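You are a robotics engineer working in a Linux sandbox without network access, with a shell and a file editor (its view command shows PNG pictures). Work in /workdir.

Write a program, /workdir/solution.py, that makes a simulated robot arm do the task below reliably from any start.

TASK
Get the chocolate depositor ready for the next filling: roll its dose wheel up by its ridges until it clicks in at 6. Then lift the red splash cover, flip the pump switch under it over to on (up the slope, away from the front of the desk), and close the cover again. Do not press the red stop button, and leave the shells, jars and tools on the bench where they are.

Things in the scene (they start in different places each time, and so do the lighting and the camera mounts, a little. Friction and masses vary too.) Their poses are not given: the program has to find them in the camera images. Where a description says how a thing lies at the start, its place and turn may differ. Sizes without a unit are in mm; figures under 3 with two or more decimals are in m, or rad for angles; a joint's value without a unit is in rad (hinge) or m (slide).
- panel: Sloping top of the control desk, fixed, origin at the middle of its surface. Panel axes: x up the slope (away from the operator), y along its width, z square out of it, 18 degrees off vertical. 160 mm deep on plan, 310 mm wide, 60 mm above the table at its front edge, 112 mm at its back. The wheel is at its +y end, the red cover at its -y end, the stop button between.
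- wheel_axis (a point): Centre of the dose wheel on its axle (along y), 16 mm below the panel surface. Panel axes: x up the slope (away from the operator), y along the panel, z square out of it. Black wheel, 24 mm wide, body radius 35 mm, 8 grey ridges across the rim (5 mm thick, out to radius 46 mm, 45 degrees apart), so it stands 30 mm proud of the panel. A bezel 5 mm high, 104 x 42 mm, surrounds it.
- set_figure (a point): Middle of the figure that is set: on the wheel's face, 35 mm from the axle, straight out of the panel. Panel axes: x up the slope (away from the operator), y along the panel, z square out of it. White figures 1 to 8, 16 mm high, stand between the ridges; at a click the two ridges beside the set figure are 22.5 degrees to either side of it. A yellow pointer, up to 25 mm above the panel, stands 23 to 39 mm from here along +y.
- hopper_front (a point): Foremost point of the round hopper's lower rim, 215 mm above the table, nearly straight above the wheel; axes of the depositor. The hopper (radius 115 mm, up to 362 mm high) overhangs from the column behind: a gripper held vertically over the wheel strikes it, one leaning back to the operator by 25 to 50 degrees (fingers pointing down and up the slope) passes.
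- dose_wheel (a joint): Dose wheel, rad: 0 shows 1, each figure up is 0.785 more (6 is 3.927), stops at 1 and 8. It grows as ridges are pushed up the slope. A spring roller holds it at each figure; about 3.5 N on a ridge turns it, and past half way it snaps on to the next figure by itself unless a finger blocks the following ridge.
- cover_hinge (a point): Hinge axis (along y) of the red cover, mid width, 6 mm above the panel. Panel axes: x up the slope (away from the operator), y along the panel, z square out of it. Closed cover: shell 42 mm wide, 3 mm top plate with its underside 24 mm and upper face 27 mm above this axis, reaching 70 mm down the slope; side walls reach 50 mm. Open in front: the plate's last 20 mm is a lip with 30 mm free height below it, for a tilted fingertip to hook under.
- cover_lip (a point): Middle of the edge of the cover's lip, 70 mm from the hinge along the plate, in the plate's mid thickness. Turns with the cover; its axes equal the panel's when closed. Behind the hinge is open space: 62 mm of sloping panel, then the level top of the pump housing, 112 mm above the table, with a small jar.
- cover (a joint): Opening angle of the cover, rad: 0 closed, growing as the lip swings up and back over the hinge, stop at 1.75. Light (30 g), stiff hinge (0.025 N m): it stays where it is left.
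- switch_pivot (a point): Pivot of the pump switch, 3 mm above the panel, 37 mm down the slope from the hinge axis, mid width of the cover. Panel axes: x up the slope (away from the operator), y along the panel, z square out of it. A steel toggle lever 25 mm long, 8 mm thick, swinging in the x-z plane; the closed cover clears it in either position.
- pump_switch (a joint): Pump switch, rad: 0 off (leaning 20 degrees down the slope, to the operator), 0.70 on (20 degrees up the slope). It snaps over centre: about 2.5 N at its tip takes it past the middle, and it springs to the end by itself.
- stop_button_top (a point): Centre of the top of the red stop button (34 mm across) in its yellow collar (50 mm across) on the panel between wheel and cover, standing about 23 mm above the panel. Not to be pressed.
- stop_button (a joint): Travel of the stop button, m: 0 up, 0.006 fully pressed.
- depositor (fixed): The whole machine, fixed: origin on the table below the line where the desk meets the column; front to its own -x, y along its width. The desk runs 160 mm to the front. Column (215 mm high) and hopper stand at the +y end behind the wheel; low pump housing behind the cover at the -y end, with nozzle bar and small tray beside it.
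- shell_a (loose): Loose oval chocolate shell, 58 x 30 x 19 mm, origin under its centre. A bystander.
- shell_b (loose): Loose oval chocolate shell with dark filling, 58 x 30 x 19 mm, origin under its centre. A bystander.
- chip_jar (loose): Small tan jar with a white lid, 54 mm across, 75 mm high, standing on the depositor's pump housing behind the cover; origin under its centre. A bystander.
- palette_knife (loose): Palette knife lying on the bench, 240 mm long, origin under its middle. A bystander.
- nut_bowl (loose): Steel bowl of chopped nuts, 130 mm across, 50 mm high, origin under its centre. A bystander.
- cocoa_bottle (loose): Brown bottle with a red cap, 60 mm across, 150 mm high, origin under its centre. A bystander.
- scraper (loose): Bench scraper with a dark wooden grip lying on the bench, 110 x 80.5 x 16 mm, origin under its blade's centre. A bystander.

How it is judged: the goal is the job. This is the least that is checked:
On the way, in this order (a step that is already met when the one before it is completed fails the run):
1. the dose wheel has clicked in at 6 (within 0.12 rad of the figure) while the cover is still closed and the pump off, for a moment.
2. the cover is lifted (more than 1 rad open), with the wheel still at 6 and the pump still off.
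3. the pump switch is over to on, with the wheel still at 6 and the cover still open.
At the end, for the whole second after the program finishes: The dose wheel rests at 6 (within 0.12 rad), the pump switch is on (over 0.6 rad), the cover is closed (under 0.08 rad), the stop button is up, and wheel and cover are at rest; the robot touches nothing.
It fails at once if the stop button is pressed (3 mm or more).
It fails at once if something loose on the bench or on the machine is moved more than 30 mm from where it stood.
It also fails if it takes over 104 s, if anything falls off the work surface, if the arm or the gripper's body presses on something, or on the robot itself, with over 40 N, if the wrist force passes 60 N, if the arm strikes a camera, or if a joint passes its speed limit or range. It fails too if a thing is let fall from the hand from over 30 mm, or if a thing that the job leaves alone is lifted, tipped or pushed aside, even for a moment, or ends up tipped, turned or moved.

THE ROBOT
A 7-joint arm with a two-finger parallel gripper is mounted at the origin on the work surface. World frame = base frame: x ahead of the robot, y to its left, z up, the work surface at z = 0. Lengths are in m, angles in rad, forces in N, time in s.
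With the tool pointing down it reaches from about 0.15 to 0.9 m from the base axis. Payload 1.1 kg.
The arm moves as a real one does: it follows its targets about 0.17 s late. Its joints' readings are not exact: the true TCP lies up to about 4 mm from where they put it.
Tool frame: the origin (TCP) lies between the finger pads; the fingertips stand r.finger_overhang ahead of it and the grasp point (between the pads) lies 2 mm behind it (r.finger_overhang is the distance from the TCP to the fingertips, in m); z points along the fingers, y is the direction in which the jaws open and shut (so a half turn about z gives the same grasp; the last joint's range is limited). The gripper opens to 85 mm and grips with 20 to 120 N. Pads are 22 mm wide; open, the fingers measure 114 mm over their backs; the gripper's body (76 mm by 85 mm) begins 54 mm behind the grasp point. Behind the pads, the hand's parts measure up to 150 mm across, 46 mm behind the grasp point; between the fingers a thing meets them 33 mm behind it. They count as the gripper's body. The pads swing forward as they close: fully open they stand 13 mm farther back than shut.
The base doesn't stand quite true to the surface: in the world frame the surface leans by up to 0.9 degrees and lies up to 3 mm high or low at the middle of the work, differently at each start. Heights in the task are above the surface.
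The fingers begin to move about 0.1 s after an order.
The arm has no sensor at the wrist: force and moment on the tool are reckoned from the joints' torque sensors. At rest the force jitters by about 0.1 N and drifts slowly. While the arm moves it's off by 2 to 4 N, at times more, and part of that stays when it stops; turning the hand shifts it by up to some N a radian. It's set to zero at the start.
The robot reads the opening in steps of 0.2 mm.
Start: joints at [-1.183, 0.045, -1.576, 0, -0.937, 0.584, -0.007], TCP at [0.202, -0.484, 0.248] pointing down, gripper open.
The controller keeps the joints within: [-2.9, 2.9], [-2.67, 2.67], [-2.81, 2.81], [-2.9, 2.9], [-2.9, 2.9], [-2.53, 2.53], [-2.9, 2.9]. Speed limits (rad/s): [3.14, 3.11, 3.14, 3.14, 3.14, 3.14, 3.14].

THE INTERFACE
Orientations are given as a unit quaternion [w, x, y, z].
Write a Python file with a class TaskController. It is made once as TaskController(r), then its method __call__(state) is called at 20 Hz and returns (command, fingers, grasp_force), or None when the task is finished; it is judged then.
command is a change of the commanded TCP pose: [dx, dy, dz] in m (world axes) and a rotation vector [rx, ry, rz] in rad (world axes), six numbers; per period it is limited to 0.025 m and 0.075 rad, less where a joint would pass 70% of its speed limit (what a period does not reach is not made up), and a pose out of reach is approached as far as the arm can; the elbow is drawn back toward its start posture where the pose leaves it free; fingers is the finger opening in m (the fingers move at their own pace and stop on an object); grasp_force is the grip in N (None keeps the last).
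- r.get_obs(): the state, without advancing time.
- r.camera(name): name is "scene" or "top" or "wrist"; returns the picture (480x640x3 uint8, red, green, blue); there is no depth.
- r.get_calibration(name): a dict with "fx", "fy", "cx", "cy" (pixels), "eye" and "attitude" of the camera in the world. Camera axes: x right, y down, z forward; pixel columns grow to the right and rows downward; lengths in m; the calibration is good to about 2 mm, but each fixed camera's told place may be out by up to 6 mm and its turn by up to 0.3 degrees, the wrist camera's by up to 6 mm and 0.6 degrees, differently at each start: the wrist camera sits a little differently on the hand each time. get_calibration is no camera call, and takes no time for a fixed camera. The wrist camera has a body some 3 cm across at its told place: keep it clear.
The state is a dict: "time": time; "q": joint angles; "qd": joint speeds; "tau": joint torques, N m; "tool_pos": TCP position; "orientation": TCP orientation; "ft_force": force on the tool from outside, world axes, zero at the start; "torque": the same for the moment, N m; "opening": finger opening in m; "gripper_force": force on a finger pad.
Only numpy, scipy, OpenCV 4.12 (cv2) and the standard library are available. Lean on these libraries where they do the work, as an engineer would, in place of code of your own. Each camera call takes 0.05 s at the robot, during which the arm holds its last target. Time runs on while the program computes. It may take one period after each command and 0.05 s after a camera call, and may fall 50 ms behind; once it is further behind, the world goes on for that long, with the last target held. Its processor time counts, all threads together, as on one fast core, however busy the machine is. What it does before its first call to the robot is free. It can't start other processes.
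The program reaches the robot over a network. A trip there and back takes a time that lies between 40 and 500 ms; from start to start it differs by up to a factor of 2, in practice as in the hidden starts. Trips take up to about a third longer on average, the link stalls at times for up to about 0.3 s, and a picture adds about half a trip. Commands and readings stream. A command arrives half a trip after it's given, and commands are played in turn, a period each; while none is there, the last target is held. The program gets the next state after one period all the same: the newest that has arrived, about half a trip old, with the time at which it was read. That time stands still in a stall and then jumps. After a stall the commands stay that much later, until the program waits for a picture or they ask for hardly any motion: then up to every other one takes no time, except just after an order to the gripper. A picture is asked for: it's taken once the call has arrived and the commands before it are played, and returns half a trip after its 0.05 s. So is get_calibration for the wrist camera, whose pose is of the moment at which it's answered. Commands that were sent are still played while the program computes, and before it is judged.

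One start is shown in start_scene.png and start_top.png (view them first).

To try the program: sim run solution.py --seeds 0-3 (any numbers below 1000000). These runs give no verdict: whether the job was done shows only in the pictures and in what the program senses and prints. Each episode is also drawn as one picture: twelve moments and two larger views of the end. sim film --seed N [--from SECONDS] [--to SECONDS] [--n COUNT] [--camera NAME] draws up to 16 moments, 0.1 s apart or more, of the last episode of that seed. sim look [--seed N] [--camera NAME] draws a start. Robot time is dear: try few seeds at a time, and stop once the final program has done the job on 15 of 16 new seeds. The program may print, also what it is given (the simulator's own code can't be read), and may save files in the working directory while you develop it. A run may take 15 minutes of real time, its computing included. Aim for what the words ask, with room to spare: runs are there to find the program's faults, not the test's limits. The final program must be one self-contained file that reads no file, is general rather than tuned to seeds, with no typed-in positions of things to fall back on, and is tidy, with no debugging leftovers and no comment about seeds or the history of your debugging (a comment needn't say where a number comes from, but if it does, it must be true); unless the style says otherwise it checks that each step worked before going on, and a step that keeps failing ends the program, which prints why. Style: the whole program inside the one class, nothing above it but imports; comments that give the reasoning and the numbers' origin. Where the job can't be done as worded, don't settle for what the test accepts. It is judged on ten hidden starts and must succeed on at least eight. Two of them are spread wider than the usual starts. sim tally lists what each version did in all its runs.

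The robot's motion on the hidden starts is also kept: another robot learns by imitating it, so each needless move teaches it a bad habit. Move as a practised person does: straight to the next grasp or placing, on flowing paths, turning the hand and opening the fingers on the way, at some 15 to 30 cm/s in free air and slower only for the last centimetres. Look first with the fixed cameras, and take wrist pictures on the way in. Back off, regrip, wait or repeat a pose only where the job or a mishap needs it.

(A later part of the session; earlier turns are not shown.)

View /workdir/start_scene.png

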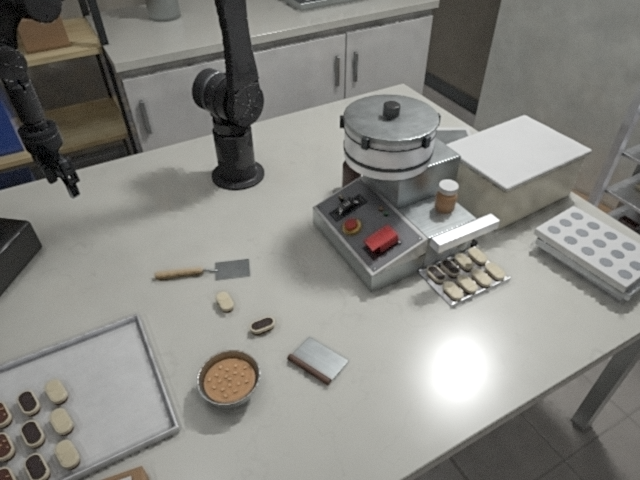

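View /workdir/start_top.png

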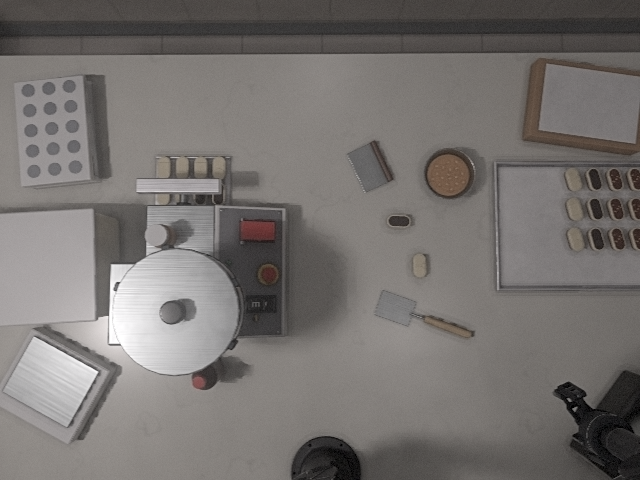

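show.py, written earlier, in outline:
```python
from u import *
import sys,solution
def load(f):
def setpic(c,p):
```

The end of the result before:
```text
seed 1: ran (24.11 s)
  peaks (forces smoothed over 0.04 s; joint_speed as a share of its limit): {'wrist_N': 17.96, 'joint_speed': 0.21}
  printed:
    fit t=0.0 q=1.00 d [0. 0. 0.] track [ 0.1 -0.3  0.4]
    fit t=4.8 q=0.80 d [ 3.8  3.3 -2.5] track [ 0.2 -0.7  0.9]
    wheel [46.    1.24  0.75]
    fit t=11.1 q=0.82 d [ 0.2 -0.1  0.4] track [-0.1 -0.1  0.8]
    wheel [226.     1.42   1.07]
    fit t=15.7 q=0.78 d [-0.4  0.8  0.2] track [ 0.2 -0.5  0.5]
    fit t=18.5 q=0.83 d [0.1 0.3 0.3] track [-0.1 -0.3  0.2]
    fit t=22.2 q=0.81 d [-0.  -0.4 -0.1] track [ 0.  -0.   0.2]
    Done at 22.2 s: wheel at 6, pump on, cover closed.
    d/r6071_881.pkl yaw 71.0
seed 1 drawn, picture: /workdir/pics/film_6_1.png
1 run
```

```bash
cd /workdir; python3 show.py d/r6071_881.pkl
```

View /workdir/m.png

View /workdir/m2.png

View /workdir/pics/film_6_1.png

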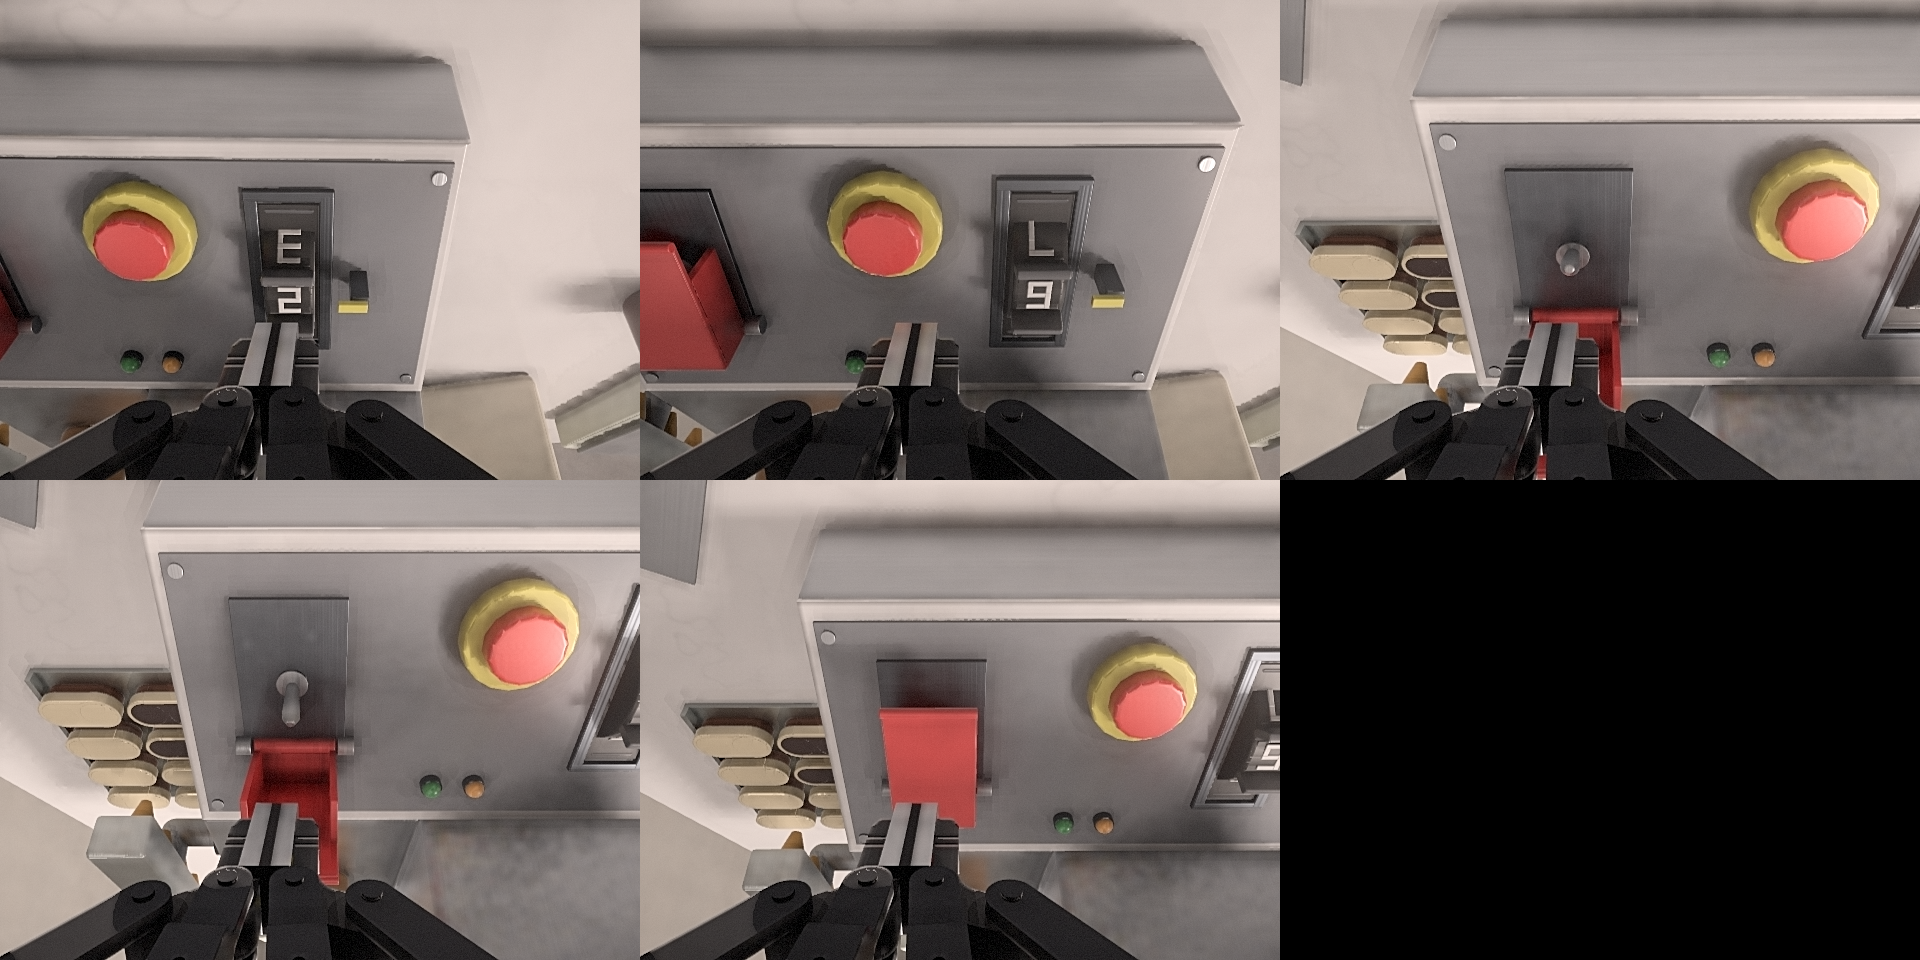

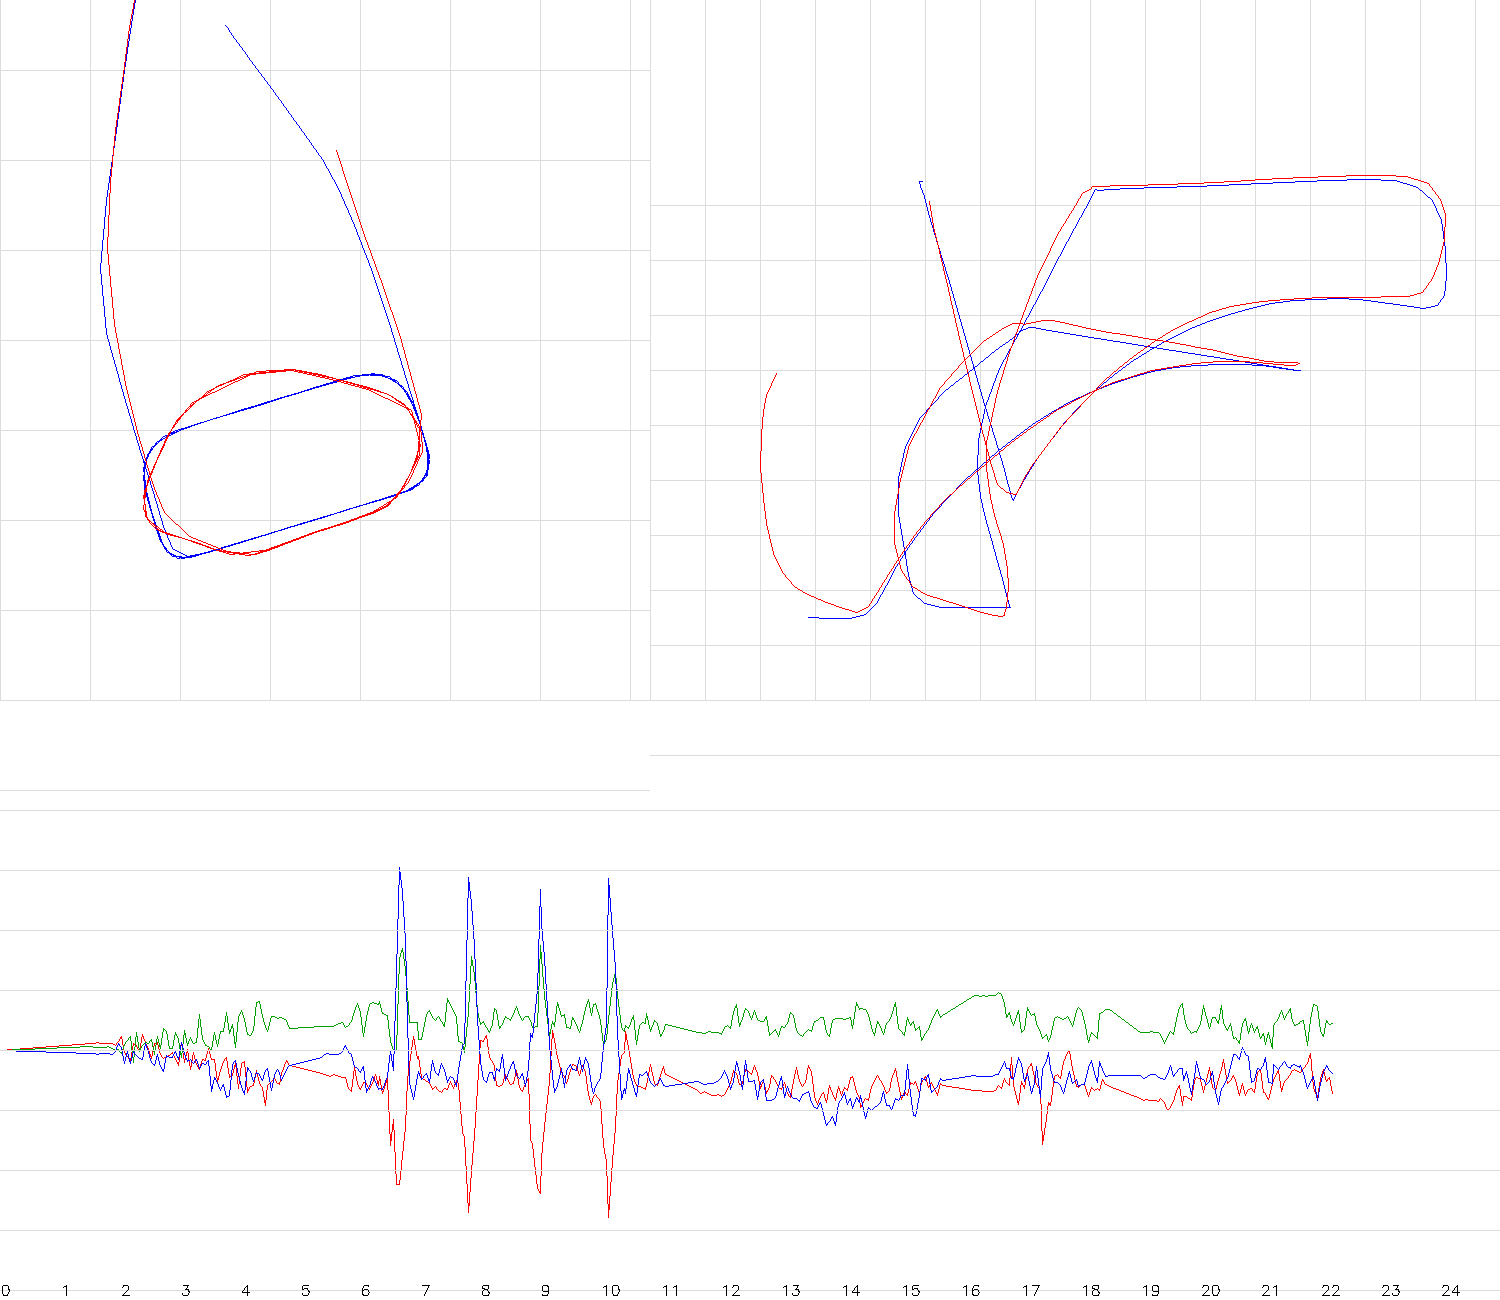

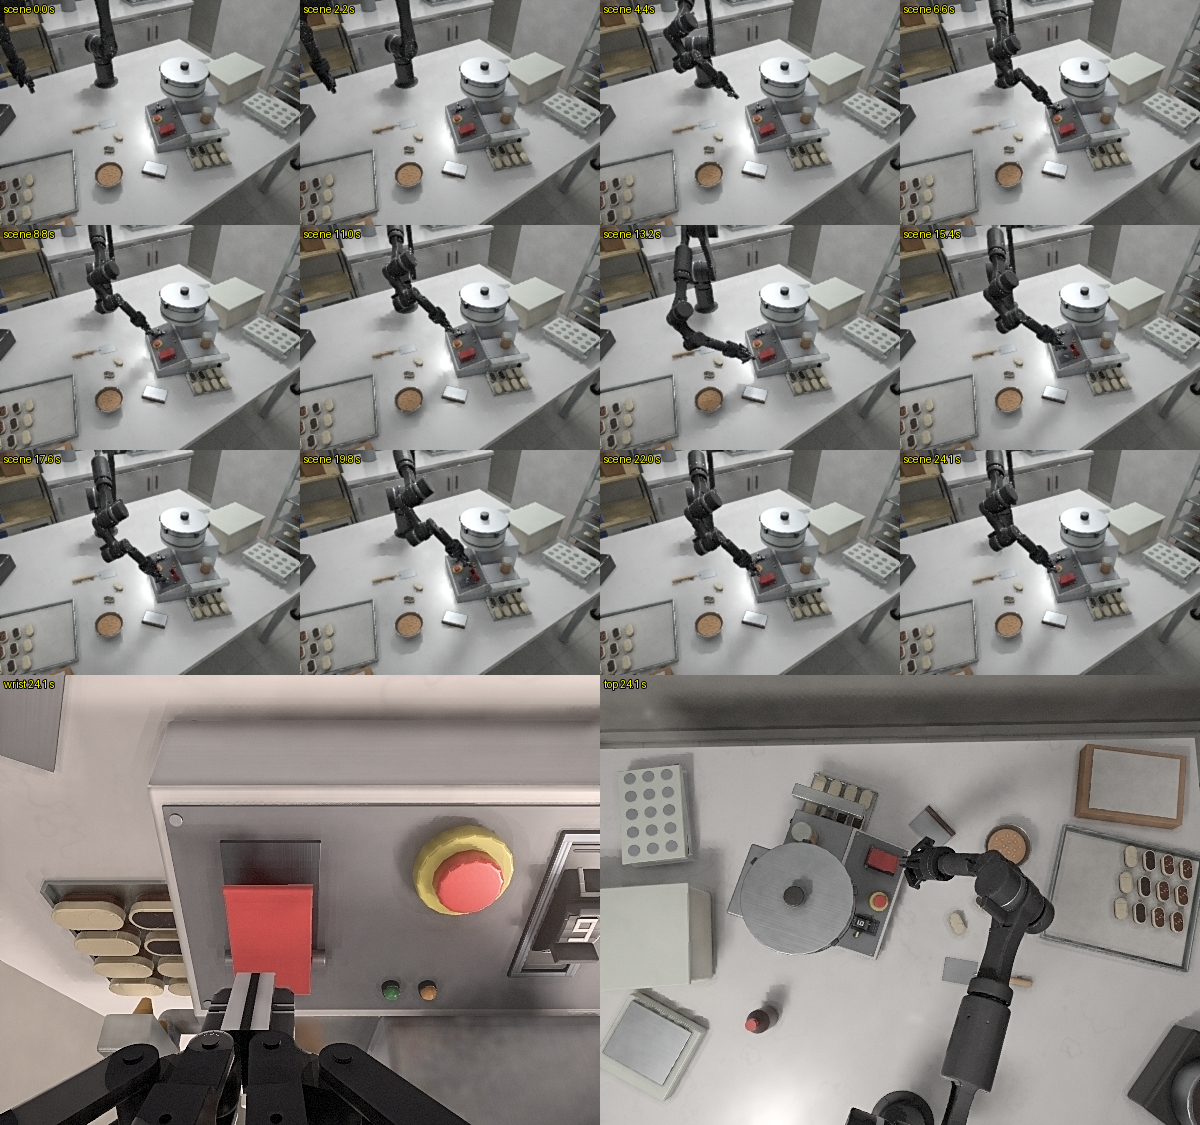

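```bash
cd /workdir; cat > wd.py <<'E'
from show import *
D,c=load(sys.argv[1]);T=tips(D,c);a,b=c._finger_axes(c.TILT);t0,t1=map(float,sys.argv[2:4])
o=c.AXLE if len(sys.argv)<5 else c.HINGE
if len(sys.argv)>4: a,b=np.eye(3)[[0,2]]
for r,l in zip(T,D['log']):
    if t0<r[0]<t1:
        m=r[1:4]-o;ax=c._panel_pose(l[2])[1].inv().apply(c._tool_pose(l[0])[1].apply([0,0,-1]))
        print('%.2f a %.1f b %.1f y %.1f tilt %.1f| F %.1f %.1f %.1f'%(r[0],m@a,m@b,m[1],np.degrees(np.arctan2(-ax[0],ax[2])),r[7:]@a,r[7:]@b,r[8]))
E
python3 wd.py d/r6071_881.pkl 6.1 8.2; python3 -c "
from show import *
D,c=load('d/r6071_881.pkl');v=[]
for p in D['pics'][3:]:
    setpic(c,p);o=cv2.resize(p['im'],None,fx=4,fy=4,interpolation=cv2.INTER_CUBIC);o0=o.copy()
    pts=[c.HINGE+[-37,0,-3]+l*np.array([np.sin(t),0,np.cos(t)]) for t in (-.35,.35) for l in (0,25)]+[c.HINGE+[0,y,0] for y in (-28,-21,21,28)]
    for q in c._project(np.array(pts)): cv2.circle(o,tuple((q*4+1.5).astype(int)),3,(0,255,255),-1)
    v.append(o[400:1700,850:1450])
save('m.png',np.hstack(v))"
```

View /workdir/m.png

```text
6.16 a -19.3 b 66.3 y 0.2 tilt 16.9| F -4.0 -2.0 3.8
6.21 a -20.0 b 59.6 y 0.4 tilt 16.9| F -3.3 -1.3 4.0
6.26 a -20.3 b 53.7 y 0.6 tilt 17.0| F -2.7 -1.9 3.9
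6.31 a -20.3 b 48.9 y 0.6 tilt 17.0| F -3.8 -2.3 3.8
6.33 a -20.3 b 47.5 y 0.6 tilt 17.0| F -3.0 -2.4 4.0
6.37 a -20.1 b 44.6 y 0.6 tilt 16.9| F -4.4 -2.0 3.0
6.45 a -18.2 b 41.2 y 0.5 tilt 16.9| F -2.9 -1.4 2.8
6.51 a -16.3 b 39.8 y 0.6 tilt 16.9| F -7.6 2.3 0.7
6.56 a -14.4 b 38.3 y 1.1 tilt 16.8| F -6.1 0.1 -0.0
6.61 a -11.7 b 37.2 y 1.7 tilt 16.8| F -8.8 9.5 -0.0
6.66 a -8.1 b 37.4 y 1.4 tilt 16.8| F -6.3 17.8 7.6
6.70 a -4.7 b 37.6 y 1.4 tilt 16.8| F -4.6 15.1 8.5
6.75 a -0.8 b 37.7 y 1.5 tilt 16.8| F -3.5 10.6 6.7
6.79 a 2.0 b 37.8 y 1.5 tilt 16.9| F -1.7 2.9 4.7
6.83 a 3.8 b 38.0 y 1.3 tilt 16.9| F -2.0 -2.3 2.3
6.89 a 6.8 b 39.9 y 1.1 tilt 17.0| F -0.1 -4.3 2.3
6.95 a 9.3 b 42.8 y 1.2 tilt 17.1| F -1.3 -1.9 2.3
6.98 a 9.9 b 44.8 y 0.9 tilt 17.1| F -1.1 -1.5 0.9
7.03 a 9.2 b 47.8 y 0.2 tilt 17.1| F -2.9 -1.7 0.9
7.11 a 5.5 b 51.1 y -0.6 tilt 17.0| F -3.1 -1.1 3.0
7.16 a 2.0 b 53.4 y -2.1 tilt 17.0| F -3.4 -1.7 3.3
7.21 a -1.9 b 55.6 y -3.6 tilt 17.0| F -3.4 0.1 2.7
7.26 a -6.4 b 56.6 y -3.9 tilt 17.0| F -3.5 -0.9 2.5
7.30 a -10.2 b 56.4 y -3.4 tilt 17.0| F -3.9 -1.1 2.8
7.35 a -14.1 b 55.0 y -2.1 tilt 17.0| F -3.8 -0.1 2.4
7.40 a -17.2 b 52.7 y -0.8 tilt 16.9| F -3.5 -0.6 2.0
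7.46 a -20.1 b 49.3 y 0.5 tilt 16.9| F -3.9 -1.6 4.3
7.50 a -21.7 b 47.0 y 0.6 tilt 16.8| F -3.1 -1.4 3.8
7.55 a -22.1 b 44.4 y 0.5 tilt 16.8| F -3.8 -1.3 3.3
7.61 a -20.4 b 42.2 y 0.5 tilt 16.8| F -3.3 -2.2 2.7
7.64 a -18.8 b 41.2 y 0.7 tilt 16.9| F -3.1 -0.8 0.7
7.71 a -15.9 b 39.1 y 1.3 tilt 16.8| F -6.4 2.4 0.5
7.74 a -14.4 b 38.1 y 1.8 tilt 16.8| F -6.8 2.6 -0.2
7.81 a -10.0 b 37.3 y 2.1 tilt 16.8| F -8.7 17.7 3.2
7.86 a -5.8 b 37.6 y 1.9 tilt 16.8| F -6.1 14.6 7.8
7.90 a -2.4 b 37.7 y 2.0 tilt 16.8| F -4.3 10.3 6.3
7.96 a 1.7 b 37.8 y 2.0 tilt 16.8| F -2.3 3.5 3.3
8.00 a 4.0 b 38.2 y 1.7 tilt 16.9| F 0.5 -1.1 2.1
8.05 a 6.3 b 39.7 y 1.5 tilt 16.9| F -0.1 -2.6 2.4
8.11 a 8.9 b 42.5 y 1.4 tilt 17.0| F 0.4 -2.9 1.9
8.16 a 9.9 b 45.5 y 0.8 tilt 17.1| F -1.2 -1.6 1.5
```

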